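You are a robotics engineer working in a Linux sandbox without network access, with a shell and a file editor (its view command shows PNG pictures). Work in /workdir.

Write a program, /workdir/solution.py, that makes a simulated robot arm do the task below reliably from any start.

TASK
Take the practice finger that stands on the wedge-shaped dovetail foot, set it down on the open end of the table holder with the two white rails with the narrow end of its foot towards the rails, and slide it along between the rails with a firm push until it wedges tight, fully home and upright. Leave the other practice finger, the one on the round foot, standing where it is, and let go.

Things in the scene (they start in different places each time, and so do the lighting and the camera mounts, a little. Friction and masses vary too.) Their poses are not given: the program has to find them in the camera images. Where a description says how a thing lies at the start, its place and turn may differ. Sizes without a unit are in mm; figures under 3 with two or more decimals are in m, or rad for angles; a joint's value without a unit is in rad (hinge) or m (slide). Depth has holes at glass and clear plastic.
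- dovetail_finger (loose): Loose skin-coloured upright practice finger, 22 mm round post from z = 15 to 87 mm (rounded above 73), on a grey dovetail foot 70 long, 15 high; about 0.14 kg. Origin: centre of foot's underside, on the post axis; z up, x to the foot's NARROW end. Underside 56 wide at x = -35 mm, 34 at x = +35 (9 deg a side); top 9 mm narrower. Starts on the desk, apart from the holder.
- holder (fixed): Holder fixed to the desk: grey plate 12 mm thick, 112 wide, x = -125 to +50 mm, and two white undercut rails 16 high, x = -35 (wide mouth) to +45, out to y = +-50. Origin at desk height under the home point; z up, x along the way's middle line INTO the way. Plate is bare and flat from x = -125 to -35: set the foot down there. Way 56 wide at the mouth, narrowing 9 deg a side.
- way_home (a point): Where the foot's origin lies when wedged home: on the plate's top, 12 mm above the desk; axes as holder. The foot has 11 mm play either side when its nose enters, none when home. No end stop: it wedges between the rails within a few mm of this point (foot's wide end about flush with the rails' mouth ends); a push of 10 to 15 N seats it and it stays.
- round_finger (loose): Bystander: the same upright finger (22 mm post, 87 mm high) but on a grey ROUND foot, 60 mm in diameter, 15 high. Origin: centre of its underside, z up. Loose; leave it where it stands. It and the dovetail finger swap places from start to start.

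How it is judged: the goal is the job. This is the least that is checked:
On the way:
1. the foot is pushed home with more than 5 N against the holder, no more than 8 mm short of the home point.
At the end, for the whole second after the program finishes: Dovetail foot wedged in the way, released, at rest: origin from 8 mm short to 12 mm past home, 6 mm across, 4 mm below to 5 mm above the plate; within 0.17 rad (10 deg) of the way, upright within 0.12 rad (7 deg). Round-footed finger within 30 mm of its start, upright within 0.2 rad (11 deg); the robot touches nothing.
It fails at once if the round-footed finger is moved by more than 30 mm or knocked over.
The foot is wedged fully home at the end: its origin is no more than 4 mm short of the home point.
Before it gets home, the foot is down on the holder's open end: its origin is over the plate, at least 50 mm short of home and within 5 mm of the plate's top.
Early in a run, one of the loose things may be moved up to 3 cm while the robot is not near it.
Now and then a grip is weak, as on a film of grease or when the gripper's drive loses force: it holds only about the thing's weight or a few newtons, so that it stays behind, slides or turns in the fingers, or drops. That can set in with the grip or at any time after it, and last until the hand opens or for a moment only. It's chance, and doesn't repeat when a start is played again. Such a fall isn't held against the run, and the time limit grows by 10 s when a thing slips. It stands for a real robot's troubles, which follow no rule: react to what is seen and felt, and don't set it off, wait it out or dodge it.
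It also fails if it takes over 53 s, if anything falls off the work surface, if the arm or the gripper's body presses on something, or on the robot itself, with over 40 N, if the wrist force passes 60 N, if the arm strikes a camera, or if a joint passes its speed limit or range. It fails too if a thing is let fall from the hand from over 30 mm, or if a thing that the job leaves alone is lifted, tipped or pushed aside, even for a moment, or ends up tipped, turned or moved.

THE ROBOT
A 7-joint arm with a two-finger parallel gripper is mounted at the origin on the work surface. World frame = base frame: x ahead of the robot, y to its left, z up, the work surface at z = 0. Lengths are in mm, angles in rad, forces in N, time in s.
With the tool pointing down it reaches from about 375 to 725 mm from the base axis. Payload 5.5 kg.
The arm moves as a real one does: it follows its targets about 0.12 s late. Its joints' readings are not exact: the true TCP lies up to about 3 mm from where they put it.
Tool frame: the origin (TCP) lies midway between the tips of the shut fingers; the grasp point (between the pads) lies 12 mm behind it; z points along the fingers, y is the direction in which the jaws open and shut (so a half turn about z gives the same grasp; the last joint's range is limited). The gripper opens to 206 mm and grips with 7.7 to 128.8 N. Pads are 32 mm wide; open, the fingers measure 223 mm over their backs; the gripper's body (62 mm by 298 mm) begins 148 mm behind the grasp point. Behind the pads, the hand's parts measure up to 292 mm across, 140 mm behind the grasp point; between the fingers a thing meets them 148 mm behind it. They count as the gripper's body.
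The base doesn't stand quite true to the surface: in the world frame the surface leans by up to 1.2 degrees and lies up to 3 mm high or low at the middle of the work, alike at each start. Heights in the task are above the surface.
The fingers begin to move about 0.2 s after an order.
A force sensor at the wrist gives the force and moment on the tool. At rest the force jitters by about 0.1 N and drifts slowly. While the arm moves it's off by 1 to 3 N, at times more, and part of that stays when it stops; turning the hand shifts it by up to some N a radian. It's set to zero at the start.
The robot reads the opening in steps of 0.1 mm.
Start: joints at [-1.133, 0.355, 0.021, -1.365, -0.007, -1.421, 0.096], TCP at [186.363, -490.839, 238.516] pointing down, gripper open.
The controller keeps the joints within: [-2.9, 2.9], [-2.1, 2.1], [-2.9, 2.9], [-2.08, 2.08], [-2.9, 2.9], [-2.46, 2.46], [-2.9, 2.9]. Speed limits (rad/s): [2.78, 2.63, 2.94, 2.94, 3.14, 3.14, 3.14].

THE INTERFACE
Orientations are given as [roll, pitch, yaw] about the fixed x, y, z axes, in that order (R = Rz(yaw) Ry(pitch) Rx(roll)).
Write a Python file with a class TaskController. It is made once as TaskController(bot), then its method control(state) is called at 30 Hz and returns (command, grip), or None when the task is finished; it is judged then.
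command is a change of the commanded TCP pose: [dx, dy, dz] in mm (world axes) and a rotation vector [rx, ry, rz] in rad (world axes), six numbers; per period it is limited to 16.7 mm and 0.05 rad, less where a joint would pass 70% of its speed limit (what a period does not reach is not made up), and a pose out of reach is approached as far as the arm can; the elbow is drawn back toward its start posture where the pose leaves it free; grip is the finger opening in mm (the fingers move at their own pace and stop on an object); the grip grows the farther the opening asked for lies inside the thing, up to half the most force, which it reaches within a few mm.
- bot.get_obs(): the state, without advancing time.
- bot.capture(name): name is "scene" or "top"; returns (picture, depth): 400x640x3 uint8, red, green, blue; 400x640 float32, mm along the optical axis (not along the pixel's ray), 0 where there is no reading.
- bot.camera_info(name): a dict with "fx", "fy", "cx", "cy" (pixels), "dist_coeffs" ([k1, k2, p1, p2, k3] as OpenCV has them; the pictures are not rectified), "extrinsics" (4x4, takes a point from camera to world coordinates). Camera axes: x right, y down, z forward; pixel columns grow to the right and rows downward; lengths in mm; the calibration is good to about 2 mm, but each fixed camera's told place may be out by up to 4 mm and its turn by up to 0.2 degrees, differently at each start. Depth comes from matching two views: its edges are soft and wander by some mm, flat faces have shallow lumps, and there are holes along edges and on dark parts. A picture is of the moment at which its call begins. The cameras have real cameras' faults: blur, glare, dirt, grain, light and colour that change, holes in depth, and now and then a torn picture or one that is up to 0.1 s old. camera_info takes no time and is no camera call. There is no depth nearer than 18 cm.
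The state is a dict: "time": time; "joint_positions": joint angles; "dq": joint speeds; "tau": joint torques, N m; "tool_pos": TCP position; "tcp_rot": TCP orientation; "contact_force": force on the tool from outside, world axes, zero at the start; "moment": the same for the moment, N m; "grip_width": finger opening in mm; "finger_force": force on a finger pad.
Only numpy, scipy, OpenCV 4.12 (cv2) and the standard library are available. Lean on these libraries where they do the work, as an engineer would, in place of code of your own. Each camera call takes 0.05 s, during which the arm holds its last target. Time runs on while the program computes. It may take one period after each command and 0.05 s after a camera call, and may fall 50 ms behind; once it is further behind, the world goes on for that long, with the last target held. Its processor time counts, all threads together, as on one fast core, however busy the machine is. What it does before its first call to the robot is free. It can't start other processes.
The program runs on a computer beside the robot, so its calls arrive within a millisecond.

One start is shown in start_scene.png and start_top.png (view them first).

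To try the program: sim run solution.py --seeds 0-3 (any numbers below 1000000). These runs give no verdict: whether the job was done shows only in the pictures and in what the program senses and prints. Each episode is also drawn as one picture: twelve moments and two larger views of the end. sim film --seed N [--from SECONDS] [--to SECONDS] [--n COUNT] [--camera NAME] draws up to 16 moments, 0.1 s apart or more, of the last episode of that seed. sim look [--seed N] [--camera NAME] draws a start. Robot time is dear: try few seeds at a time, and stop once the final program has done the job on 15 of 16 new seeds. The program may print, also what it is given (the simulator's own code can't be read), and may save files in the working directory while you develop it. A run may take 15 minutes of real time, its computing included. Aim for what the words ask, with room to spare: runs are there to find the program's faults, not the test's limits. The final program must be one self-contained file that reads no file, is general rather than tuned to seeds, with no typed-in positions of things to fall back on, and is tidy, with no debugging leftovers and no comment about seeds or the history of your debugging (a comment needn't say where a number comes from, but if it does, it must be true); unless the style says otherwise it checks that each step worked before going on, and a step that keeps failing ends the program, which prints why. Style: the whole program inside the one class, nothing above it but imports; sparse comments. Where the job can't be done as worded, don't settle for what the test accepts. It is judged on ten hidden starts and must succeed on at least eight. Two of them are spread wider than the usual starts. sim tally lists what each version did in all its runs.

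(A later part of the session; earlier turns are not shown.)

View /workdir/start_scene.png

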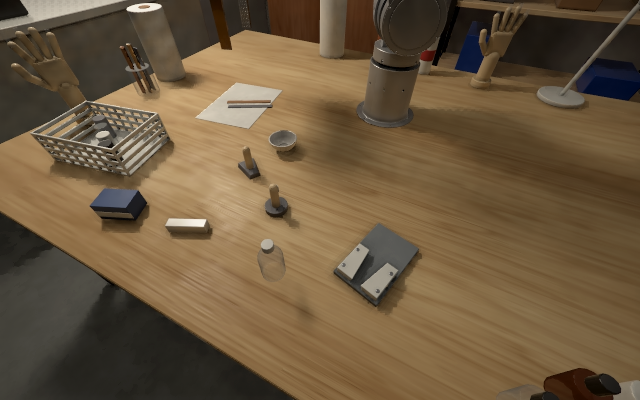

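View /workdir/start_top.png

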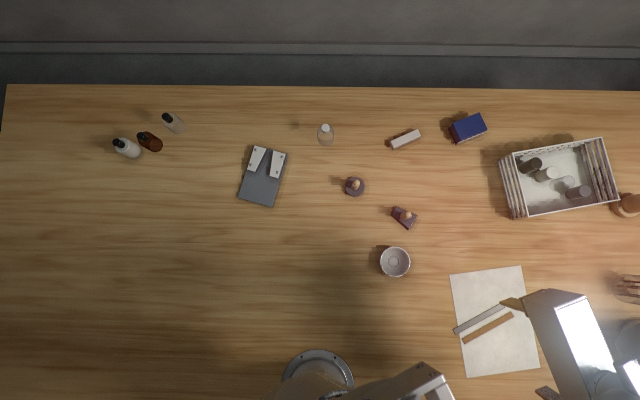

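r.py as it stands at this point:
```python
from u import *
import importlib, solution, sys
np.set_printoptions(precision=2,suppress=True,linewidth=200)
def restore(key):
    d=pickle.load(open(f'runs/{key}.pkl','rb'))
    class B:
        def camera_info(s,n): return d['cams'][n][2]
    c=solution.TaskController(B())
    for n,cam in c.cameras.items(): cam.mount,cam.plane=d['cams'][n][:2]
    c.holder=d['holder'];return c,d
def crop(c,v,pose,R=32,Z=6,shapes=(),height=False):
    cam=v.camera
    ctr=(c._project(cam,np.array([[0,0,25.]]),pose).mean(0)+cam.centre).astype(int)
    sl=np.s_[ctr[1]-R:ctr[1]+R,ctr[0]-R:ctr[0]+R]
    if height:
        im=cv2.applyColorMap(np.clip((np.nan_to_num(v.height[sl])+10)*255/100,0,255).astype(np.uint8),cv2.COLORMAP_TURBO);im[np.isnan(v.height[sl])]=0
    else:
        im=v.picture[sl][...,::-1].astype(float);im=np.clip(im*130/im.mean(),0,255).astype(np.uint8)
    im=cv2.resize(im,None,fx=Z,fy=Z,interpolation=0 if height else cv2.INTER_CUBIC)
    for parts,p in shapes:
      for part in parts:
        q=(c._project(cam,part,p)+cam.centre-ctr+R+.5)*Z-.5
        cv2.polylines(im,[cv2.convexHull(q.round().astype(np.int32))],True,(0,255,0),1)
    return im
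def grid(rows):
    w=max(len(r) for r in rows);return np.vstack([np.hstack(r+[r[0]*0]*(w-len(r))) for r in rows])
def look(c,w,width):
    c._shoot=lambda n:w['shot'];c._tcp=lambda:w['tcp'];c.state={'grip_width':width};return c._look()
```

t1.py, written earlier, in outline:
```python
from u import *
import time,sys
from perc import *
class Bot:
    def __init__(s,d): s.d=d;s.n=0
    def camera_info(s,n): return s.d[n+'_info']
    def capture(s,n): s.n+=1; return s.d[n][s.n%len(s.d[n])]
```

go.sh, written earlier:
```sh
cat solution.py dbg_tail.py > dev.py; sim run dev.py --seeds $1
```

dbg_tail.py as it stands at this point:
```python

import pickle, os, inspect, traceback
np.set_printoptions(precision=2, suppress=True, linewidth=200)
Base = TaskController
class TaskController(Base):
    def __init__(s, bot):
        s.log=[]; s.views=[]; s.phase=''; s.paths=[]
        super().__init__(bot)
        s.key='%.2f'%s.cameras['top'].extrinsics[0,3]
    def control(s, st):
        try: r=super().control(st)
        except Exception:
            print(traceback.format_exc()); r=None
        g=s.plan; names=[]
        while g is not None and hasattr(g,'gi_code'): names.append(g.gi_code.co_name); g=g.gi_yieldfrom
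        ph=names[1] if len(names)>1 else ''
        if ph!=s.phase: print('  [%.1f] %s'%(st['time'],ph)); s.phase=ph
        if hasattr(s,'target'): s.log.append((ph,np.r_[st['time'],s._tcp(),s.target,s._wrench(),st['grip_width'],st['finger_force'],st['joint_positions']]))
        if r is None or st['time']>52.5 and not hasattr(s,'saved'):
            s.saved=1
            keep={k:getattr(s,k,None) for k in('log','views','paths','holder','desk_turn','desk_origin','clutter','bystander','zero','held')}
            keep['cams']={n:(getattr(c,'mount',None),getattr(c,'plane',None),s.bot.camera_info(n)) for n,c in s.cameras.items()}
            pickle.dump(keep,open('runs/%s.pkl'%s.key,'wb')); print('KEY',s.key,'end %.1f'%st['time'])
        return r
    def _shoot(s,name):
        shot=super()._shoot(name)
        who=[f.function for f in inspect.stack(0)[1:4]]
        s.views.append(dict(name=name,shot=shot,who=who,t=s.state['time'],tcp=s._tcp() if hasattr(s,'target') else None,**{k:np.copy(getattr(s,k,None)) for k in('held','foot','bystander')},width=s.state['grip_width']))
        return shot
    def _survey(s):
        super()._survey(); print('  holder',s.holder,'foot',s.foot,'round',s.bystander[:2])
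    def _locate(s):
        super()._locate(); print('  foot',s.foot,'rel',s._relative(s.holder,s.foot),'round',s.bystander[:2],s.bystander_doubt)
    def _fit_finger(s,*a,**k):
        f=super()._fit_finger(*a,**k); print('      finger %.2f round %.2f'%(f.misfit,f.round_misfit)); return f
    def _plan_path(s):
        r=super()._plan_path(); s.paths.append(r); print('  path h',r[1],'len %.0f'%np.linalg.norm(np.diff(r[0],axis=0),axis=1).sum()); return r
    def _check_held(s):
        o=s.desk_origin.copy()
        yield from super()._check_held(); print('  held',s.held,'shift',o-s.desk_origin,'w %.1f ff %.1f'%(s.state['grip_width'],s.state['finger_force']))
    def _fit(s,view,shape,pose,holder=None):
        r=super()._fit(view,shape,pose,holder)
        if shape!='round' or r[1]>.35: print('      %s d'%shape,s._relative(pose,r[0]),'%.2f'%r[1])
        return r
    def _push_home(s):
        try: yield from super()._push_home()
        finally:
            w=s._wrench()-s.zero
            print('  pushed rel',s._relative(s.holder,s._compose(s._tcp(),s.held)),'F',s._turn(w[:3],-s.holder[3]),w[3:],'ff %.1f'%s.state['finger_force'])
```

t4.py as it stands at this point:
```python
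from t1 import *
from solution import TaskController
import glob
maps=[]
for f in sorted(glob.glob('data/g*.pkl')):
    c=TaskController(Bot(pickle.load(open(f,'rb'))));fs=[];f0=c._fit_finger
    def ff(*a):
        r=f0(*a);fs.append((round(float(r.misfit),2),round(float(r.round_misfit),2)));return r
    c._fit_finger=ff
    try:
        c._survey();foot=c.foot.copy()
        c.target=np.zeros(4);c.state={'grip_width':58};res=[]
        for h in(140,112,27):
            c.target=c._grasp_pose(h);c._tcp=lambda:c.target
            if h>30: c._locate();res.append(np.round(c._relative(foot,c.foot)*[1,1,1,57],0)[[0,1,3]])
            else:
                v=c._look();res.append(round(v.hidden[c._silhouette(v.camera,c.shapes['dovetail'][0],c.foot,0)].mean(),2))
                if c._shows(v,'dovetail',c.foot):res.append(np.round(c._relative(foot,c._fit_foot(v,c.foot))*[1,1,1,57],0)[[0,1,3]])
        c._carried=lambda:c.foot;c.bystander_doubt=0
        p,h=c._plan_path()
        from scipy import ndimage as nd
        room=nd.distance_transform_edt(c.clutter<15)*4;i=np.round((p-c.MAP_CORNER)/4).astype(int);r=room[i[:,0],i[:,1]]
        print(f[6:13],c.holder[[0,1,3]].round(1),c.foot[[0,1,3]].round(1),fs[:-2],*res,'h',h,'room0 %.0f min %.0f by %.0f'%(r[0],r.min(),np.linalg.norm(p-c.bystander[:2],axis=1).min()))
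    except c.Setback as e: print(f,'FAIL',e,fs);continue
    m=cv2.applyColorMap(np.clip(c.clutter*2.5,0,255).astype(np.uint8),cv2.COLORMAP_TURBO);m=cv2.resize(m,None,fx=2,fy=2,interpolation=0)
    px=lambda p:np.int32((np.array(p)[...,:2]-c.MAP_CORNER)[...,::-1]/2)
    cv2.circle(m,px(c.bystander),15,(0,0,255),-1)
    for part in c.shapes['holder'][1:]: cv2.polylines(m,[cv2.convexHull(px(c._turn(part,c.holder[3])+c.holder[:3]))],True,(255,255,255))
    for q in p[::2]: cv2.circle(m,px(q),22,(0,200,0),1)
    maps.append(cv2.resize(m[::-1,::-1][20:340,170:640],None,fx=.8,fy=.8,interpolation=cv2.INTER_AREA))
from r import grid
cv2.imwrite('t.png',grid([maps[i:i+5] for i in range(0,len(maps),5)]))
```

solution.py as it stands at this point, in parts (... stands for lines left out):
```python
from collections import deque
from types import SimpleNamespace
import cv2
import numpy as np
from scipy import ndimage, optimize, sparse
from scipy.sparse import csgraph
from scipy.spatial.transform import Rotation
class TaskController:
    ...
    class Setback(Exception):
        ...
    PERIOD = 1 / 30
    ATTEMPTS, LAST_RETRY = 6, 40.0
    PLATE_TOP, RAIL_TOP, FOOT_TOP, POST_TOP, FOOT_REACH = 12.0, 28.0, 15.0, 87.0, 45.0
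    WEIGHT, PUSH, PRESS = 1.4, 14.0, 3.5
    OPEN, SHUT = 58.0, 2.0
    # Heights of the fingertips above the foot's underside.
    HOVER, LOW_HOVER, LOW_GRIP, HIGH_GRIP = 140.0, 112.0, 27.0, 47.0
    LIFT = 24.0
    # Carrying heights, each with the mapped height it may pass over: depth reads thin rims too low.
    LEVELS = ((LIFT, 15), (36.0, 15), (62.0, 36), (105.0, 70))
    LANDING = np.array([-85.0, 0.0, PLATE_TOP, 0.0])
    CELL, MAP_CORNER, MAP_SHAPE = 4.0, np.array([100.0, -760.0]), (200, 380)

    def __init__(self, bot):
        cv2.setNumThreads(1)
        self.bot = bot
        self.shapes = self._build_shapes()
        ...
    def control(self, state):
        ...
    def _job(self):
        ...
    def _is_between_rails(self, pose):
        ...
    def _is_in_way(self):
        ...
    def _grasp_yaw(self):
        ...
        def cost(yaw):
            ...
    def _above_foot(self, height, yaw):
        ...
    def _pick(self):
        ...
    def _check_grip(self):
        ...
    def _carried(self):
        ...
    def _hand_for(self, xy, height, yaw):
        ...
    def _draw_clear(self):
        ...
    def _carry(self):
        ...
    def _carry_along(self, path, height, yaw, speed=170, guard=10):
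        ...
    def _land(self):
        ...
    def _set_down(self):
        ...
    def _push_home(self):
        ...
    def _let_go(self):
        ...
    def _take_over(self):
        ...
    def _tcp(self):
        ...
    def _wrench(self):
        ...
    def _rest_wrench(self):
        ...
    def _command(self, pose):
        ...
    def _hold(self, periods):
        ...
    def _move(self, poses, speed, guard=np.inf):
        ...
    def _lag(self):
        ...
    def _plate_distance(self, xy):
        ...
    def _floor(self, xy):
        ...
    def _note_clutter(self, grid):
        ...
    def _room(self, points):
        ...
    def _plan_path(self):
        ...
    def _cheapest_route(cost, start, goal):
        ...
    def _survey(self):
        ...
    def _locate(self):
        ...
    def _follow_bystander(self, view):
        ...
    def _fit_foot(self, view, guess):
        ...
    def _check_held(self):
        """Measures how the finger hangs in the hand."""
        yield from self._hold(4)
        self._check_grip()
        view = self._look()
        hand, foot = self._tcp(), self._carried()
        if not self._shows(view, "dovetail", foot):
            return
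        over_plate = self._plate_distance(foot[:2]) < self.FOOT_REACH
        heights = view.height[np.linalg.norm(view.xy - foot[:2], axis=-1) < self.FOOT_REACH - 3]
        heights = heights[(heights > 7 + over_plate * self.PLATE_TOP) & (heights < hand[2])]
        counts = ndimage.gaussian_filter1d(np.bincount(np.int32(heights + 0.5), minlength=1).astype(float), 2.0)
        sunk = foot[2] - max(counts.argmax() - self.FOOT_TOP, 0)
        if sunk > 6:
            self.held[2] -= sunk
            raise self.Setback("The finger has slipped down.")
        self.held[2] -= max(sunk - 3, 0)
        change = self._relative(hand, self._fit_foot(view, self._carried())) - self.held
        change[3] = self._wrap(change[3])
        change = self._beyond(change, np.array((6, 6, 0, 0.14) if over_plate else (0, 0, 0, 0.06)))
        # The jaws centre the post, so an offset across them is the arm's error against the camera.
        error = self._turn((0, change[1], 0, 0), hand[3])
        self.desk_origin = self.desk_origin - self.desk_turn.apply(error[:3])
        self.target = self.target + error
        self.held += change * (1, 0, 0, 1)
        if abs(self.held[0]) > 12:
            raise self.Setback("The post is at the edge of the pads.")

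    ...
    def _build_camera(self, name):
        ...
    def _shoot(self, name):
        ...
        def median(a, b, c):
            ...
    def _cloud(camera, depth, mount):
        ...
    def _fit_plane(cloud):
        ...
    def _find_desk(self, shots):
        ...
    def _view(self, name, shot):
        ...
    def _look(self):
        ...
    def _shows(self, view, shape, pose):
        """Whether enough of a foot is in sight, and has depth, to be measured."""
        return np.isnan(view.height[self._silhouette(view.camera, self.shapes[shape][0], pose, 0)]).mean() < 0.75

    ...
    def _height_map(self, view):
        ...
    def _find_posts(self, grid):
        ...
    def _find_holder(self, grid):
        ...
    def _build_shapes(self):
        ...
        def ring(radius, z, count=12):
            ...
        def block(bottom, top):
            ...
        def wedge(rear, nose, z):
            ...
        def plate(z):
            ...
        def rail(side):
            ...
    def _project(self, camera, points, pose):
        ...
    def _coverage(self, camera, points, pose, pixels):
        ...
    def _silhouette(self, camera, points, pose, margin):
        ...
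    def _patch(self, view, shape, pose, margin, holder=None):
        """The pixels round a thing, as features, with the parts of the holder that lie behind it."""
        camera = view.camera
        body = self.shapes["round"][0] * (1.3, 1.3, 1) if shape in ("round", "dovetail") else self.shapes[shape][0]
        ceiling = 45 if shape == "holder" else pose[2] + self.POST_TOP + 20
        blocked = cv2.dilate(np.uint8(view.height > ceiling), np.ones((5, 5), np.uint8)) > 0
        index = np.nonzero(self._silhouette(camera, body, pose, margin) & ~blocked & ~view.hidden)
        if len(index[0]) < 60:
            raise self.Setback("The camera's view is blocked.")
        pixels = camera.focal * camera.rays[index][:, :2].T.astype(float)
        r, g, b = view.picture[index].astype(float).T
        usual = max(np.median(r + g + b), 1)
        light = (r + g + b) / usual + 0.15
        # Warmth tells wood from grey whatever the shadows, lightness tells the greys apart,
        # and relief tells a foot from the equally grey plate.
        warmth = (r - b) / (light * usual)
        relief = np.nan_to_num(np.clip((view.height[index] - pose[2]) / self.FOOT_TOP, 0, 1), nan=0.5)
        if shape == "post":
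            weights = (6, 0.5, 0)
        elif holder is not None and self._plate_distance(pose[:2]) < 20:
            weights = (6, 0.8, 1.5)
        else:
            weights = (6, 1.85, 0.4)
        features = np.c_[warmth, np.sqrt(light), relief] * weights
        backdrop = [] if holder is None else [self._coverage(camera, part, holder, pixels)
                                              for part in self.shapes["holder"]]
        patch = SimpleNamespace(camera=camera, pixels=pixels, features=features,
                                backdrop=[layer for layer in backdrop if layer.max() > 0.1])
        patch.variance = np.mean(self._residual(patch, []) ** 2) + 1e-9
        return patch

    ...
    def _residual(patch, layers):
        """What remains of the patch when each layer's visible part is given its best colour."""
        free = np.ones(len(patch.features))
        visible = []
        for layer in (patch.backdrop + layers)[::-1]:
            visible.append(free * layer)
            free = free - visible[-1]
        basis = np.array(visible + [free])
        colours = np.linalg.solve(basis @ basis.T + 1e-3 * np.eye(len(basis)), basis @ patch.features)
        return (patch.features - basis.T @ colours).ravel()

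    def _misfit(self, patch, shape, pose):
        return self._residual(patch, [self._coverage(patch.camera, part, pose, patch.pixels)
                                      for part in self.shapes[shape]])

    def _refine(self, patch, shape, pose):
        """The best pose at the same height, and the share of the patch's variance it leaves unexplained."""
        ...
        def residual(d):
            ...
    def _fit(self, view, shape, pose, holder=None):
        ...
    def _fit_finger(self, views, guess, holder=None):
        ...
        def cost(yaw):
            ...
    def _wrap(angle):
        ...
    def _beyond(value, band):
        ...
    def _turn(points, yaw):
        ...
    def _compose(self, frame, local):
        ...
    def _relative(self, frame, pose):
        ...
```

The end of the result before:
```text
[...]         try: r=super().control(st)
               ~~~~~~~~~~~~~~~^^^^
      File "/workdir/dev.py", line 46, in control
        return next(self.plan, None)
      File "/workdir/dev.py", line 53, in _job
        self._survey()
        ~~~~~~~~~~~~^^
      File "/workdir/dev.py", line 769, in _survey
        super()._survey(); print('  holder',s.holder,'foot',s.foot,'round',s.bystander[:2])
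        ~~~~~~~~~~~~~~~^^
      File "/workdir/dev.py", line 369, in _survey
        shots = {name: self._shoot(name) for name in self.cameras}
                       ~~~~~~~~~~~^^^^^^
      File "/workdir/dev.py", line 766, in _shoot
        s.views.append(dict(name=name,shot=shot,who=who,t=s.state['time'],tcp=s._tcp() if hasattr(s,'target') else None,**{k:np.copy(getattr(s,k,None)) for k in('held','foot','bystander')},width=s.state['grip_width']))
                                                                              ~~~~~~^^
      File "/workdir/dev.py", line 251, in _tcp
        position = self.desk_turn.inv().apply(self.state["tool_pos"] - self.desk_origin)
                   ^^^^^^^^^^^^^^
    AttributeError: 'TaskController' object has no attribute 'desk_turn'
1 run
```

```bash
cd /workdir; sed -i "s/hasattr(s,'target')/hasattr(s,'sent')/g" dbg_tail.py; sh go.sh 203 | tee o.txt; K=$(grep KEY o.txt | awk '{print $2}'); python3 - $K <<'E'
from r import *
c,d=restore(sys.argv[1]);rows=[[],[],[]]
for w in d['views'][1:7]:
    v=c._view('scene',w['shot']);p=d['views'][2]['foot']
    rows[0].append(crop(c,v,p,R=26,Z=6,shapes=[(c.shapes['dovetail'][:1],w['foot'])] if w['foot'].shape else []));rows[1].append(crop(c,v,p,R=26,Z=6,height=True))
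    f=v.picture.astype(float);t=f.sum(2);v.picture=cv2.cvtColor(np.uint8(np.clip((f[...,0]-f[...,2])/(t+50)*800+30,1,255)),cv2.COLOR_GRAY2BGR);rows[2].append(crop(c,v,p,R=26,Z=6))
cv2.imwrite('t.png',grid(rows))
E
```

View /workdir/t.png

```text
seed 203: ran (19.31 s, 1.72 s of it while the program computed)
  peaks (forces smoothed over 0.04 s; joint_speed as a share of its limit): {'wrist_N': 3.6, 'joint_speed': 0.63}
  printed:
          holder d [-3.1  -1.98  0.   -0.06] 0.09
          holder d [ 4.63 -7.99  0.   -0.06] 0.25
          finger 0.49 round 0.30
          finger 0.38 round 0.60
      holder [561.28 126.07   0.    -0.19] foot [529.58 -31.32   0.     3.39] round [ 529.17 -236.59]
      [0.0] _move
          finger 0.54 round 0.62
          finger 0.52 round 0.61
      foot [553.03 -28.22   0.     3.38] rel [  21.13 -153.06    0.     -2.71] round [ 529.08 -236.27] 0
      [2.7] _pick
          round d [ 2.46 -0.89  0.    0.  ] 0.35
          finger 0.56 round 0.61
          finger 0.58 round 0.61
    3.9 s: The dovetail finger is not seen standing.
      [3.9] _let_go
          finger 0.53 round 0.62
          finger 0.55 round 0.61
      foot [555.9  -26.84   0.     3.39] rel [  23.69 -151.15    0.     -2.71] round [ 529.28 -236.16] 0
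      [5.0] _pick
          finger 0.55 round 0.60
          finger 0.58 round 0.60
    6.3 s: The dovetail finger is not seen standing.
      [6.3] _let_go
          finger 0.53 round 0.61
          finger 0.53 round 0.61
      foot [555.68 -26.99   0.     3.38] rel [  23.5  -151.35    0.     -2.71] round [ 529.22 -236.18] 0
      [7.5] _pick
          round d [ 1.07 -2.68  0.    0.  ] 0.35
          finger 0.56 round 0.60
          finger 0.58 round 0.60
    8.6 s: The dovetail finger is not seen standing.
      [8.6] _let_go
          finger 0.52 round 0.62
          finger 0.53 round 0.62
      foot [556.21 -26.71   0.     3.38] rel [  23.96 -150.97    0.     -2.71] round [ 529.24 -236.06] 0
      [9.7] _pick
          finger 0.55 round 0.61
          finger 0.60 round 0.62
    11.0 s: The dovetail finger is not seen standing.
      [11.0] _let_go
          finger 0.51 round 0.60
          finger 0.52 round 0.60
      foot [555.19 -27.2    0.     3.39] rel [  23.06 -151.64    0.     -2.71] round [ 529.53 -235.94] 0
      [12.1] _pick
          finger 0.56 round 0.61
          finger 0.59 round 0.60
    13.3 s: The dovetail finger is not seen standing.
      [13.3] _let_go
          finger 0.52 round 0.60
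          finger 0.55 round 0.60
      foot [555.99 -26.88   0.     3.38] rel [  23.79 -151.17    0.     -2.71] round [ 529.24 -236.19] 0
      [14.4] _pick
          round d [ 0.97 -2.42  0.    0.  ] 0.35
          finger 0.55 round 0.62
          finger 0.60 round 0.61
    15.6 s: The dovetail finger is not seen standing.
      [15.6] _let_go
          finger 0.53 round 0.62
          finger 0.54 round 0.62
      foot [556.22 -26.75   0.     3.38] rel [  23.99 -151.01    0.     -2.72] round [ 529.35 -236.01] 0
    Stopped: the foot was not seen home after 6 attempts.
      [18.0] 
    KEY 415.02 end 18.0
seed 203 drawn, picture: /workdir/pics/film_91_203.png
1 run
```

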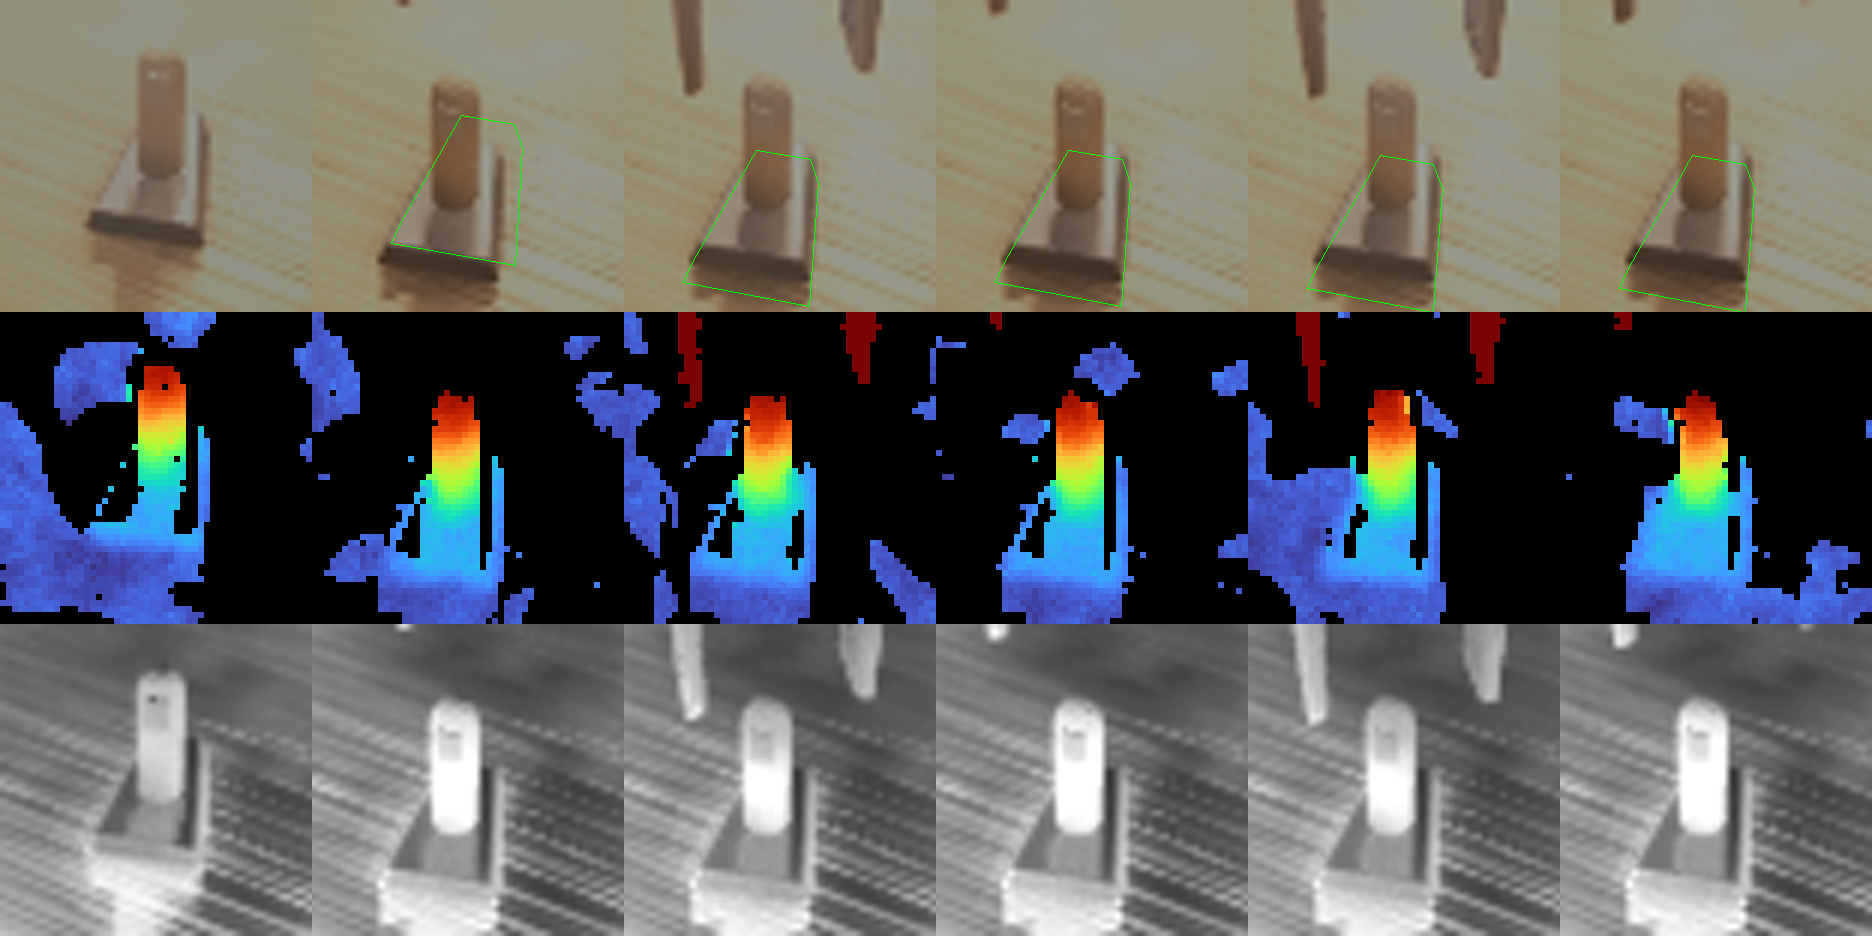

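```bash
cd /workdir; python3 - <<'E'
s=open('solution.py').read()
open('solution_v1.py','w').write(s)
def rep(a,b):
    global s
    assert s.count(a)==1,a
    s=s.replace(a,b)
def between(a,b,new):
    global s
    i=s.index(a);j=s.index(b,i);s=s[:i]+new+s[j:]
rep('''        relief = np.nan_to_num(np.clip((view.height[index] - pose[2]) / self.FOOT_TOP, 0, 1), nan=0.5)
''','''        relief = np.clip((view.height[index] - pose[2]) / self.FOOT_TOP, 0, 1)
''')
rep("weights = (6, 1.85, 0.4)","weights = self.W")
rep("    LIFT = 24.0\n","    LIFT = 24.0\n    W=(6,1.85,.4)\n    POSTIN=False\n")
rep("features = np.c_[warmth, np.sqrt(light), relief] * weights","features = np.array([warmth, np.sqrt(light), relief]) * np.reshape(weights, (3, 1))")
rep("        ceiling = 45 if","        if self.POSTIN and shape in ('round','dovetail'): body=np.vstack([body,self.shapes['post'][0]])\n        ceiling = 45 if")
between("        free = np.ones(len(patch.features))","    def _misfit",'''        free = np.ones(patch.features.shape[1])
        visible = []
        for layer in (patch.backdrop + layers)[::-1]:
            visible.append(free * layer)
            free = free - visible[-1]
        visible = np.array(visible + [free])
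        residuals = []
        for feature in patch.features:
            known = np.isfinite(feature)
            basis, values = visible[:, known], feature[known]
            colours = np.linalg.solve(basis @ basis.T + 1e-3 * np.eye(len(basis)), basis @ values)
            residuals.append(values - colours @ basis)
        return np.concatenate(residuals)

''')
open('solution.py','w').write(s)
E
cat > t5.py <<'E'
from r import *
from t1 import Bot
import glob
def anchor(c,v,xy):
    cam=v.camera;C=cam.mount[:3,3];a,b,k=cam.plane
    m=(np.linalg.norm(v.xy-xy,axis=-1)<25)&(v.height>35)&(v.height<72)
    p=np.median(v.xy[m],0);p=C[:2]+(p-C[:2])*C[2]/(C[2]-(a*p[0]+b*p[1]+k))
    u=(p-C[:2])/np.linalg.norm(p-C[:2]);return p,u
cases=[]
for f in sorted(glob.glob('data/g*.pkl'))[::2]+glob.glob('data/s?.pkl'):
    c=solution.TaskController(Bot(pickle.load(open(f,'rb'))));c._survey()
    v=c._view('scene',c._shoot('scene'));ref=c._fit_finger([v],c.foot*[1,1,1,0],c.holder).pose;ref[3]=c.foot[3];cases.append((c,v,ref))
E=[]
for c,v,ref in cases:
    p,u=anchor(c,v,ref[:2]);d=ref[:2]-p;E.append([d@u,u[0]*d[1]-u[1]*d[0]])
E=np.array(E);print('anchor',E.mean(0),E.std(0),E.min(0),E.max(0))
g,d=restore('415.02');gv=[g._view('scene',w['shot']) for w in d['views'][1:7]]
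for v in gv:
    xy=min(g._find_posts(g._height_map(v)),key=lambda q:abs(q[1]+30));p,u=anchor(g,v,xy);print(xy,p+u*E[:,0].mean())
print('top',g._fit_finger([g._view('top',d['views'][0]['shot'])],np.r_[525,-32,0,0.]))
for W,P in(((6,1.85,.4),0),((6,1.85,1.2),0),((6,1,1.2),0),((6,1,2),0),((6,1.85,.4),1),((6,1,1.2),1)):
    R=[]
    for c,v,ref in cases:
        c.W,c.POSTIN=W,P;f=c._fit_finger([v],ref+[3,2,0,0],c.holder);R.append(np.r_[(c._relative(ref,f.pose)*[1,1,1,57.3])[[0,1,3]],f.misfit,f.misfit/f.round_misfit])
    R=np.array(R);print(W,P,'rms',np.sqrt((R**2).mean(0)),'max',abs(R).max(0))
    g.W,g.POSTIN=W,P
    for v,x in zip(gv[:4],(522,545,545,545)):
        f=g._fit_finger([v],np.r_[x,-32,0,0.],g.holder);print('     ',f.pose,round(f.misfit,2),round(f.round_misfit,2))
E
OMP_NUM_THREADS=1 OPENBLAS_NUM_THREADS=1 python3 t5.py
```

```text
anchor [ 6.99 -0.43] [1.54 1.05] [ 3.54 -2.45] [9.51 1.43]
[526.86 -31.71] [522.97 -33.72]
[548.29 -30.57] [544.82 -31.06]
[547.76 -30.59] [545.2  -30.89]
[547.2  -30.13] [544.86 -29.83]
[545.6  -29.87] [545.48 -31.15]
[548. -31.] [545.29 -31.62]
top namespace(pose=array([519.71, -31.13,   0.  ,   3.41]), misfit=np.float64(0.1589352132074137), round_pose=array([523.12, -30.63,   0.  ,   0.  ]), round_misfit=np.float64(0.5343327919137927))
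(6, 1.85, 0.4) 0 rms [0.02 0.01 0.45 0.15 0.34] max [0.08 0.04 1.02 0.24 0.54]
      [534.18 -28.84   0.     3.37] 0.55 0.64
      [554.15 -27.66   0.     3.38] 0.5 0.58
      [555.92 -26.82   0.     3.38] 0.53 0.61
      [554.71 -27.42   0.     3.38] 0.51 0.6
(6, 1.85, 1.2) 0 rms [0.53 0.69 1.39 0.15 0.39] max [1.21 2.08 4.7  0.38 0.67]
      [524.05 -33.58   0.     3.38] 0.27 0.37
      [544.74 -31.92   0.     3.4 ] 0.28 0.37
      [544.91 -31.97   0.     3.4 ] 0.29 0.37
      [546.92 -31.19   0.     3.41] 0.32 0.4
(6, 1, 1.2) 0 rms [0.85 0.91 1.69 0.14 0.38] max [2.49 2.5  5.68 0.39 0.68]
      [525.96 -32.58   0.     3.38] 0.26 0.35
      [544.18 -32.11   0.     3.4 ] 0.26 0.33
      [543.74 -32.43   0.     3.4 ] 0.26 0.32
      [544.37 -32.3    0.     3.41] 0.28 0.37
(6, 1, 2) 0 rms [1.8  1.63 2.54 0.15 0.41] max [5.09 3.99 8.61 0.52 0.82]
      [524.03 -33.49   0.     3.38] 0.16 0.25
      [542.68 -32.66   0.     3.42] 0.16 0.22
      [541.93 -33.23   0.     3.41] 0.16 0.21
      [542.69 -33.14   0.     3.43] 0.17 0.26
(6, 1.85, 0.4) 1 rms [0.17 0.21 0.5  0.22 0.45] max [0.39 0.56 1.08 0.53 0.82]
      [533.91 -28.9    0.     3.37] 0.54 0.63
      [552.17 -28.59   0.     3.38] 0.48 0.57
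      [555.27 -27.09   0.     3.38] 0.52 0.61
      [552.78 -28.32   0.     3.39] 0.48 0.58
(6, 1, 1.2) 1 rms [2.   1.37 1.96 0.19 0.49] max [8.83 4.42 5.39 0.4  0.83]
      [527.11 -32.03   0.     3.38] 0.26 0.35
      [545.81 -31.36   0.     3.39] 0.27 0.34
      [546.27 -31.24   0.     3.39] 0.28 0.33
      [546.75 -31.26   0.     3.41] 0.28 0.35
```

```bash
cd /workdir; cat > t6.py <<'E'
from r import *
import glob
cases=[]
for f in glob.glob('runs/*.pkl'):
    c,d=restore(f[5:-4]);L=[r for p,r in d['log'] if p=='_push_home']
    W=[w for w in d['views'] if '_check_held' in w['who']]
    if not L or len(W)<3 or 'width' not in W[0] or len([1 for a,b in zip(d['log'],d['log'][1:]) if a[0]!='_pick' and b[0]=='_pick'])>1: continue
    held=c._relative(L[-1][1:5],c._compose(c.holder,np.array([-1,0,12,0.])));held[1]=0
    for w in W[-3:-1]:
        c.foot=w['foot'];c.bystander=w['bystander'];v=look(c,w,21);held[2]=w['held'][2]
        t=c._compose(w['tcp'],held)
        if c._shows(v,'dovetail',t): cases.append((c,v,t,c._compose(w['tcp'],w['held'])))
for W in((6,1.85,.4),(6,1.85,.8),(6,1.85,1.2),(6,1.2,1.0),(6,1.85,1.8)):
    R=[]
    for c,v,t,g in cases:
        c.W=W;p,e=c._fit(v,'dovetail',g,c.holder);R.append(np.r_[(c._relative(t,p)*[1,1,1,57.3])[[0,1,3]],e])
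    R=np.array(R);print(W,len(R),'rms',np.sqrt((R**2).mean(0)),'max',abs(R).max(0))
E
OMP_NUM_THREADS=1 OPENBLAS_NUM_THREADS=1 python3 t6.py
```

```text
(6, 1.85, 0.4) 14 rms [4.26 6.88 7.19 0.36] max [ 9.11 23.35 24.61  0.49]
(6, 1.85, 0.8) 14 rms [4.48 6.13 7.79 0.31] max [ 9.11 15.02 26.4   0.44]
(6, 1.85, 1.2) 14 rms [4.67 5.86 7.05 0.28] max [ 9.05 13.34 23.33  0.39]
(6, 1.2, 1.0) 14 rms [4.39 4.15 6.15 0.25] max [ 9.1  10.02 21.3   0.36]
(6, 1.85, 1.8) 14 rms [5.08 5.76 3.74 0.23] max [ 8.93 12.12  6.02  0.4 ]
```

```bash
cd /workdir; sed -i "s/cases.append((c,v,t,/c.key=f; cases.append((c,v,t,/" t6.py; cat >> t6.py <<'E'
row=[]
for c,v,t,g in cases:
    o=[]
    for c.W in((6,1.85,.4),(6,1.2,1.0)):
        p,e=c._fit(v,'dovetail',g,c.holder);o.append(np.r_[(c._relative(t,p)*[1,1,1,57.3])[[0,1,3]],e])
    print(c.key,(c._relative(t,g)*[1,1,1,57.3])[[0,1,3]],*o);v.picture=v.picture.copy();v.picture[v.hidden]//=2
    row.append(crop(c,v,t,R=24,Z=6,shapes=[(c.shapes['dovetail'][:1],p)]))
cv2.imwrite('t.png',grid([row[i:i+6] for i in range(0,len(row),6)]))
E
OMP_NUM_THREADS=1 OPENBLAS_NUM_THREADS=1 python3 t6.py
```

View /workdir/t.png

```text
(6, 1.85, 0.4) 14 rms [4.26 6.88 7.19 0.36] max [ 9.11 23.35 24.61  0.49]
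(6, 1.85, 0.8) 14 rms [4.48 6.13 7.79 0.31] max [ 9.11 15.02 26.4   0.44]
(6, 1.85, 1.2) 14 rms [4.67 5.86 7.05 0.28] max [ 9.05 13.34 23.33  0.39]
(6, 1.2, 1.0) 14 rms [4.39 4.15 6.15 0.25] max [ 9.1  10.02 21.3   0.36]
(6, 1.85, 1.8) 14 rms [5.08 5.76 3.74 0.23] max [ 8.93 12.12  6.02  0.4 ]
runs/383.87.pkl [ 7.03 -2.65  0.19] [ 7.83 -1.7   2.13  0.46] [ 7.17 -2.52  0.83  0.32]
runs/383.87.pkl [ 7.4  -2.79  0.19] [ 1.8  -0.9   3.49  0.42] [ 2.65 -0.32  2.41  0.32]
runs/390.75.pkl [0.66 0.   0.19] [  0.62  23.35 -24.61   0.29] [ -1.54   9.83 -21.3    0.36]
runs/390.75.pkl [0.66 0.   0.19] [2.96 3.2  4.54 0.49] [3.65 3.04 1.73 0.29]
runs/392.62.pkl [ 8.26 -1.66  0.23] [ 9.11 -7.84  0.54  0.09] [  9.1  -10.02   1.79   0.11]
runs/392.62.pkl [ 9.59 -1.93  0.23] [5.47 1.62 0.59 0.13] [6.28 3.39 0.64 0.12]
runs/413.98.pkl [ 2.14  0.   -0.13] [1.56 1.4  2.7  0.48] [2.22 1.54 3.7  0.34]
runs/413.98.pkl [ 1.57  0.   -0.13] [2.31 0.31 4.3  0.4 ] [3.11 0.68 2.3  0.26]
runs/387.37.pkl [-0.11 -0.66 -0.63] [-1.95  0.92  0.66  0.28] [-2.32  1.88 -1.25  0.14]
runs/387.37.pkl [ 0.1   0.58 -0.63] [-1.58  0.47  0.36  0.28] [-0.32  1.17 -0.24  0.16]
runs/412.47.pkl [ 0.55 -0.01 -0.45] [-0.46  1.03  0.91  0.21] [-0.81  1.02  3.31  0.13]
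runs/412.47.pkl [-0.4   0.   -0.45] [-0.45  1.37  2.86  0.28] [-1.43  1.1   2.63  0.18]
runs/385.51.pkl [ 5.69 -0.05 19.15] [ 5.37 -4.51  2.05  0.45] [ 5.6  -1.51 -0.78  0.3 ]
runs/385.51.pkl [ 5.4  -0.05  5.42] [ 4.89 -3.5   6.34  0.42] [ 4.39 -2.25  4.84  0.22]
```

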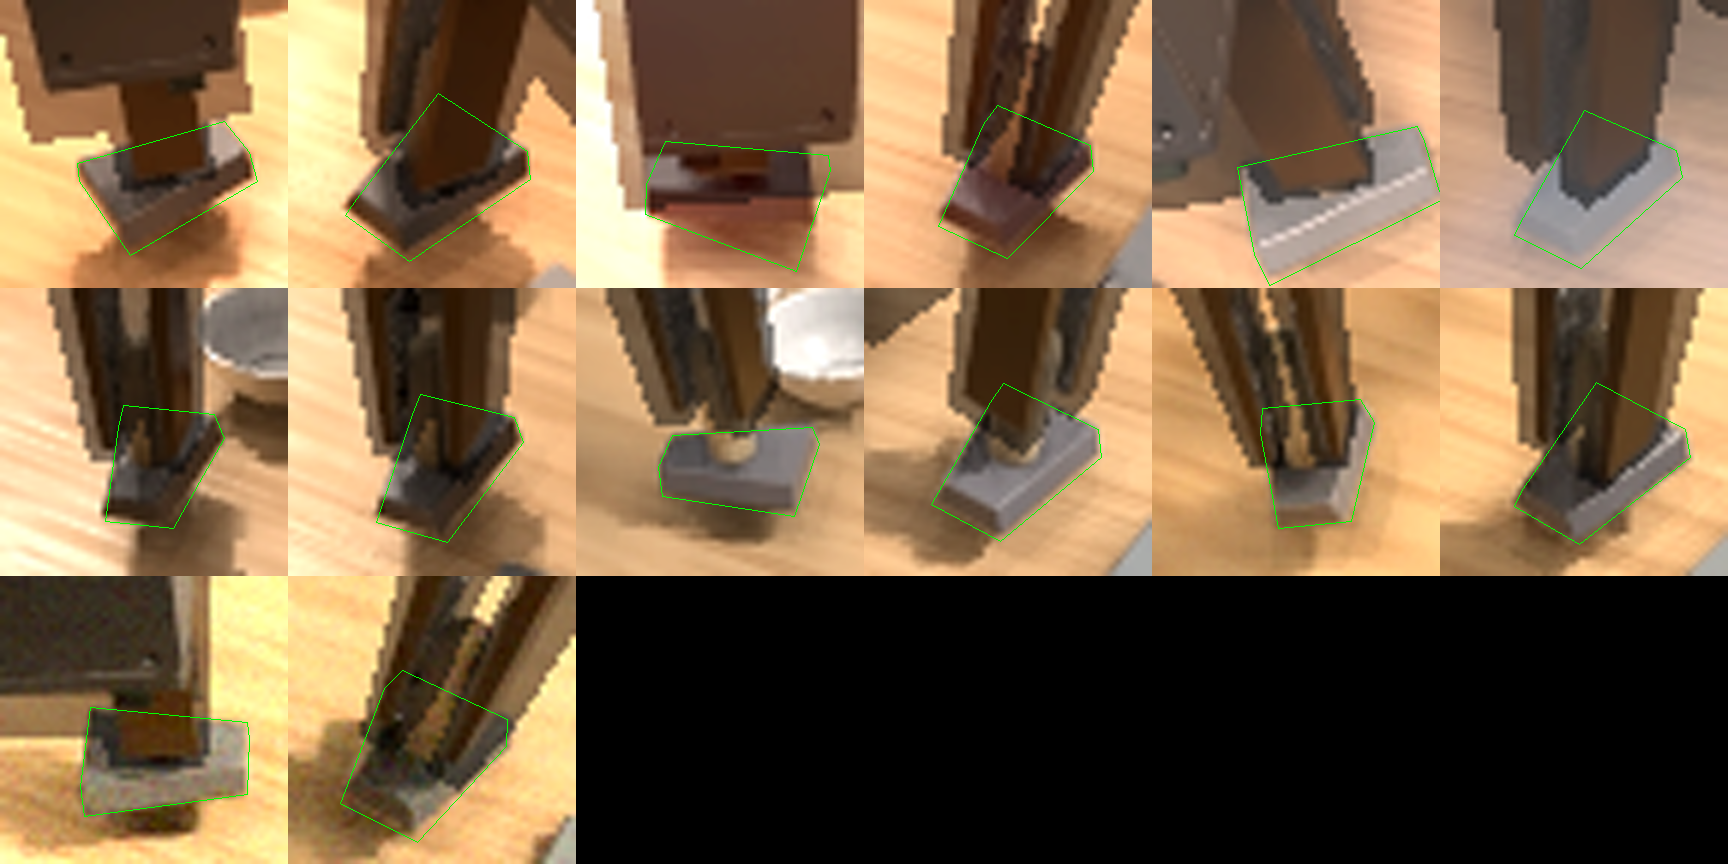

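```bash
cd /workdir; python3 - <<'E'
from r import *
import glob
for f in glob.glob('runs/*.pkl'):
    c,d=restore(f[5:-4]);o=[]
    for w in d['views']:
        if '_check_held' in w['who'] and 'width' in w:
            c.foot=w['foot'];c.bystander=w['bystander'];v=look(c,w,21);s=c._silhouette(v.camera,c.shapes['dovetail'][0],c._compose(w['tcp'],w['held']),0)
            o.append('%.2f/%.2f'%(v.hidden[s].mean(),np.isnan(v.height[s]).mean()))
    print(f,*o)
E
```

```text
runs/383.87.pkl 0.33/0.40 0.48/0.49 0.56/0.60
runs/390.75.pkl 0.72/0.72 0.40/0.43 0.37/0.37
runs/373.79.pkl 0.36/0.38 0.35/0.36 0.42/0.42
runs/391.43.pkl 0.37/0.39 0.38/0.41 0.38/0.40 0.47/0.47
runs/386.44.pkl 0.25/0.28 0.44/0.46 0.38/0.38 0.47/0.47 0.43/0.43 0.45/0.45
runs/377.42.pkl 0.30/0.34 0.47/0.47 0.49/0.50
runs/407.59.pkl 0.41/0.41 0.40/0.41 0.39/0.41 0.38/0.38
runs/376.72.pkl 0.36/0.37 0.35/0.37 0.39/0.39 0.37/0.38 0.38/0.39 0.39/0.39
runs/384.83.pkl 0.42/0.43 0.45/0.46 0.45/0.45
runs/392.62.pkl 0.39/0.40 0.40/0.41 0.52/0.53
runs/413.98.pkl 0.36/0.37 0.40/0.43 0.46/0.50
runs/387.37.pkl 0.03/0.05 0.22/0.24 0.29/0.29
runs/412.47.pkl 0.36/0.38 0.43/0.44 0.46/0.46
runs/415.02.pkl
runs/399.72.pkl 0.33/0.36 0.36/0.38 0.39/0.39
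runs/385.51.pkl 0.39/0.39 0.44/0.44 0.39/0.41
runs/413.57.pkl 0.49/0.52 0.38/0.38 0.43/0.43 0.42/0.42 0.42/0.42 0.42/0.42
```

```bash
cd /workdir; python3 - <<'E'
s=open('solution.py').read()
def rep(a,b):
    global s
    assert s.count(a)==1,a
    s=s.replace(a,b)
rep("    W=(6,1.85,.4)\n    POSTIN=False\n","")
rep("        if self.POSTIN and shape in ('round','dovetail'): body=np.vstack([body,self.shapes['post'][0]])\n","")
rep("weights = self.W","weights = (6, 1.3, 1.05)")
rep(".mean() < 0.75",".mean() < 0.62")
rep("and relief tells a foot from the equally grey plate.","and relief tells a foot from its shadow and from the equally grey plate.")
rep('''        change = self._beyond(change, np.array(''','''        if abs(change[1]) > 11:
            raise self.Setback("The finger hangs askew.")
        change = self._beyond(change, np.array(''')
open('solution.py','w').write(s)
s=open('t4.py').read().replace("c._grasp_pose(h)","c._above_foot(h,c._grasp_yaw())").replace("c.holder[[0,1,3]].round(1),c.foot[[0,1,3]].round(1),fs[:-2]","c.foot[[0,1,3]].round(1),fs[:4]")
open('t4.py','w').write(s)
E
OMP_NUM_THREADS=1 OPENBLAS_NUM_THREADS=1 python3 t4.py; sh go.sh 203
```

```text
378.533 [ 529.3 -410.5    2.2] [(0.35, 0.12), (0.18, 0.36), (0.13, 0.29), (0.13, 0.29)] [ 1. -1. -2.] [ 1. -1. -2.] 0.34 [ 2. -0. -4.] h 24.0 room0 166 min 92 by 108
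379.882 [ 452.9 -247.6    4.7] [(0.14, 0.39), (0.38, 0.09), (0.13, 0.32), (0.13, 0.32)] [-1.  0. -0.] [-1.  0. -0.] 0.4 [-1. -0. -1.] h 24.0 room0 96 min 76 by 82
380.432 [ 596.  -283.7    0.2] [(0.36, 0.09), (0.13, 0.34), (0.09, 0.34), (0.09, 0.34)] [-1. -3.  2.] [-1. -3.  2.] 0.34 [-0. -3.  4.] h 24.0 room0 137 min 67 by 89
380.822 [ 493.9 -100.5    4.4] [(0.11, 0.39), (0.33, 0.09), (0.08, 0.35), (0.08, 0.35)] [-0.  0. -1.] [-0.  0. -1.] 0.3 [-1. -0. -2.] h 24.0 room0 122 min 119 by 175
381.317 [483.1 -77.2   0.7] [(0.1, 0.4), (0.33, 0.13), (0.06, 0.33), (0.06, 0.33)] [-1.  0.  1.] [-1.  0.  1.] 0.12 [-1.  0.  0.] h 24.0 room0 172 min 172 by 229
383.572 [577.3 -21.6   3.7] [(0.35, 0.11), (0.12, 0.39), (0.08, 0.34), (0.08, 0.34)] [-0.  1.  0.] [-0.  1.  0.] 0.0 [-0.  1.  0.] h 24.0 room0 119 min 119 by 326
385.015 [ 605.4 -309.1    0.4] [(0.42, 0.13), (0.17, 0.45), (0.14, 0.48), (0.14, 0.48)] [-1.  1.  1.] [-1.  1.  1.] 0.27 [-1.  1.  1.] h 24.0 room0 130 min 130 by 111
386.211 [ 602.7 -216.5    3.8] [(0.36, 0.1), (0.15, 0.33), (0.15, 0.31), (0.15, 0.31)] [-0. -1.  0.] [-0. -1.  0.] 0.0 [-1. -1.  1.] h 24.0 room0 113 min 113 by 109
387.369 [ 467.8 -292.1    5.1] [(0.21, 0.43), (0.33, 0.09), (0.17, 0.31), (0.18, 0.33)] [-1. -1.  0.] [-1. -1.  0.] 0.43 [-0. -2.  2.] h 62.0 room0 44 min 39 by 97
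389.775 [ 400.2 -375.8    0.5] [(0.14, 0.35), (0.32, 0.1), (0.14, 0.31), (0.14, 0.31)] [ 1.  1. -0.] [ 1.  1. -0.] 0.14 [ 0.  1. -0.] h 24.0 room0 100 min 72 by 96
390.749 [596.1 -38.5   5.3] [(0.33, 0.1), (0.14, 0.36), (0.12, 0.32), (0.11, 0.33)] [-0. -0. -1.] [-0. -1. -1.] 0.95 h 24.0 room0 156 min 156 by 223
390.979 [ 531.3 -257.4    0.7] [(0.14, 0.34), (0.38, 0.12), (0.13, 0.32), (0.13, 0.32)] [ 1.  1. -1.] [ 1.  1. -1.] 0.06 [ 1.  1. -0.] h 24.0 room0 152 min 79 by 104
391.271 [555.7  42.3   5.7] [(0.34, 0.12), (0.12, 0.38), (0.09, 0.38), (0.08, 0.39)] [-1.  0. -1.] [-1.  0. -0.] 0.53 [-0. -0.  1.] h 24.0 room0 190 min 190 by 364
391.386 [ 500.4 -379.9    0.9] [(0.35, 0.09), (0.13, 0.36), (0.1, 0.28), (0.1, 0.28)] [-1. -1. -0.] [-1. -1. -0.] 0.02 [-1. -1. -0.] h 24.0 room0 116 min 87 by 101
391.563 [ 564.2 -179.4    2.5] [(0.11, 0.34), (0.35, 0.12), (0.09, 0.31), (0.09, 0.31)] [-0.  1. -0.] [-0.  1. -0.] 0.55 [-0.  1. -0.] h 24.0 room0 136 min 85 by 152
392.623 [ 678.7 -225.7    2.4] [(0.33, 0.09), (0.13, 0.34), (0.1, 0.32), (0.09, 0.32)] [1. 0. 1.] [1. 0. 1.] 0.62 h 24.0 room0 86 min 86 by 110
396.723 [ 479.5 -225.8    3.2] [(0.11, 0.37), (0.33, 0.1), (0.12, 0.34), (0.12, 0.34)] [-0. -1. -0.] [-0. -1. -0.] 0.19 [-0. -0.  2.] h 24.0 room0 120 min 120 by 129
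396.984 [451.8 -75.1   0.8] [(0.11, 0.38), (0.32, 0.09), (0.11, 0.37), (0.11, 0.37)] [-0.  1.  1.] [-0.  1.  1.] 0.17 [-0.  1.  2.] h 24.0 room0 124 min 124 by 261
398.572 [ 614.1 -121.1    3.7] [(0.13, 0.39), (0.36, 0.11), (0.09, 0.34), (0.09, 0.34)] [0. 1. 1.] [0. 1. 1.] 0.0 [0. 1. 1.] h 24.0 room0 122 min 122 by 148
401.083 [ 543.4 -335.9    5. ] [(0.34, 0.13), (0.18, 0.38), (0.16, 0.31), (0.16, 0.31)] [ 0. -0.  0.] [ 0. -0.  0.] 0.41 [-0. -1. -2.] h 24.0 room0 181 min 88 by 106
402.150 [ 441.9 -173.9    3.4] [(0.26, 0.47), (0.37, 0.1), (0.15, 0.38), (0.15, 0.38)] [ 1. -2.  0.] [ 1. -2.  0.] 0.08 [ 1. -2. -0.] h 24.0 room0 76 min 76 by 102
402.671 [ 569.6 -174.1    1.3] [(0.35, 0.11), (0.12, 0.43), (0.12, 0.37), (0.12, 0.37)] [-0.  0. -0.] [-0.  0. -0.] 0.28 [-1.  0. -0.] h 24.0 room0 121 min 88 by 137
409.591 [601.2  15.3   1.7] [(0.35, 0.11), (0.14, 0.35), (0.5, 0.55), (0.11, 0.37)] [-0. -0. -0.] [-0.  0. -0.] 0.69 h 24.0 room0 161 min 161 by 324
412.005 [683.1 -35.2   3.3] [(0.34, 0.09), (0.09, 0.4), (0.06, 0.35), (0.06, 0.35)] [ 0.  0. -0.] [ 0.  0. -0.] 0.02 [ 0.  0. -0.] h 24.0 room0 108 min 108 by 220
413.492 [ 584.4 -384.4    5.3] [(0.37, 0.12), (0.17, 0.41), (0.13, 0.36), (0.13, 0.36)] [-2.  0.  0.] [-2.  0.  0.] 0.47 [-2.  1.  1.] h 24.0 room0 152 min 88 by 110
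413.891 [451.  -11.2   3.3] [(0.14, 0.41), (0.35, 0.12), (0.12, 0.33), (0.12, 0.33)] [1. 0. 0.] [1. 0. 0.] 0.01 [1. 0. 1.] h 24.0 room0 130 min 130 by 314
413.975 [ 478.7 -180.7    0.3] [(0.35, 0.14), (0.15, 0.44), (0.16, 0.37), (0.16, 0.37)] [ 0. -1. -0.] [ 0. -1. -0.] 0.17 [-0. -1.  0.] h 24.0 room0 76 min 76 by 167
413.985 [ 471.7 -168.5    1.5] [(0.12, 0.4), (0.37, 0.1), (0.14, 0.39), (0.14, 0.39)] [-0.  1. -1.] [-0.  1. -1.] 0.44 [ 1.  1. -2.] h 24.0 room0 80 min 80 by 112
414.025 [ 424.6 -114.6    6. ] [(0.14, 0.37), (0.31, 0.13), (0.13, 0.28), (0.13, 0.28)] [-1.  0. -1.] [-1.  0. -1.] 0.43 [-1. -4.  8.] h 24.0 room0 76 min 76 by 224
416.251 [ 681.5 -136.     3.2] [(0.28, 0.12), (0.12, 0.39), (0.11, 0.35), (0.11, 0.35)] [0. 0. 3.] [0. 0. 3.] 0.14 [1. 1. 5.] h 24.0 room0 71 min 71 by 161
seed 203: ran (23.37 s, 0.76 s of it while the program computed)
  peaks (forces smoothed over 0.04 s; joint_speed as a share of its limit): {'wrist_N': 15.41, 'joint_speed': 0.63}
  printed:
          holder d [-2.82 -1.74  0.   -0.06] 0.09
          holder d [ 4.93 -7.62  0.   -0.06] 0.13
          finger 0.32 round 0.15
          finger 0.21 round 0.42
      holder [561.61 126.33   0.    -0.19] foot [524.94 -33.31   0.     3.39] round [ 528.65 -237.3 ]
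      [0.0] _move
          finger 0.30 round 0.38
          finger 0.30 round 0.38
      foot [544.39 -32.18   0.     3.4 ] rel [  12.7  -158.94    0.     -2.7 ] round [ 528.29 -236.57] 0
      [2.7] _pick
          finger 0.32 round 0.37
          finger 0.32 round 0.37
      foot [546.66 -31.46   0.     3.42] rel [  14.79 -157.8     0.     -2.68] round [ 527.31 -237.13] 0
          dovetail d [ 4.99  0.05  0.   -0.02] 0.28
      [7.0] _carry
          dovetail d [-6.9  -5.31  0.   -0.02] 0.19
      held [ -8.22  -0.   -27.98  -0.41] shift [-1.31  1.71  0.03] w 21.0 ff 64.4
      path h 24.0 len 223
          dovetail d [9.1  2.19 0.   0.  ] 0.25
      held [  1.01  -0.   -27.98  -0.41] shift [ 0.34 -1.54 -0.01] w 21.0 ff 64.4
          dovetail d [-5.23  1.45  0.    0.08] 0.04
      held [  1.01   0.   -27.98  -0.41] shift [0. 0. 0.] w 21.0 ff 64.4
      [12.9] _land
      [15.5] _push_home
      pushed rel [-1.63 -3.67 11.76 -0.01] F [-14.34   4.05   4.9 ] [ 1.9   3.85 -0.01] ff 64.4
      [20.1] _let_go
          post d [1.95 0.6  0.   0.  ] 0.13
      foot [562.98 127.27  12.    -0.19] rel [ 1.17  1.18 12.    0.  ] round [ 527.59 -237.03] 0
    Done: the foot is wedged home, seen at +1.2 mm.
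      [21.9] 
    KEY 415.02 end 21.9
seed 203 drawn, picture: /workdir/pics/film_92_203.png
1 run
```

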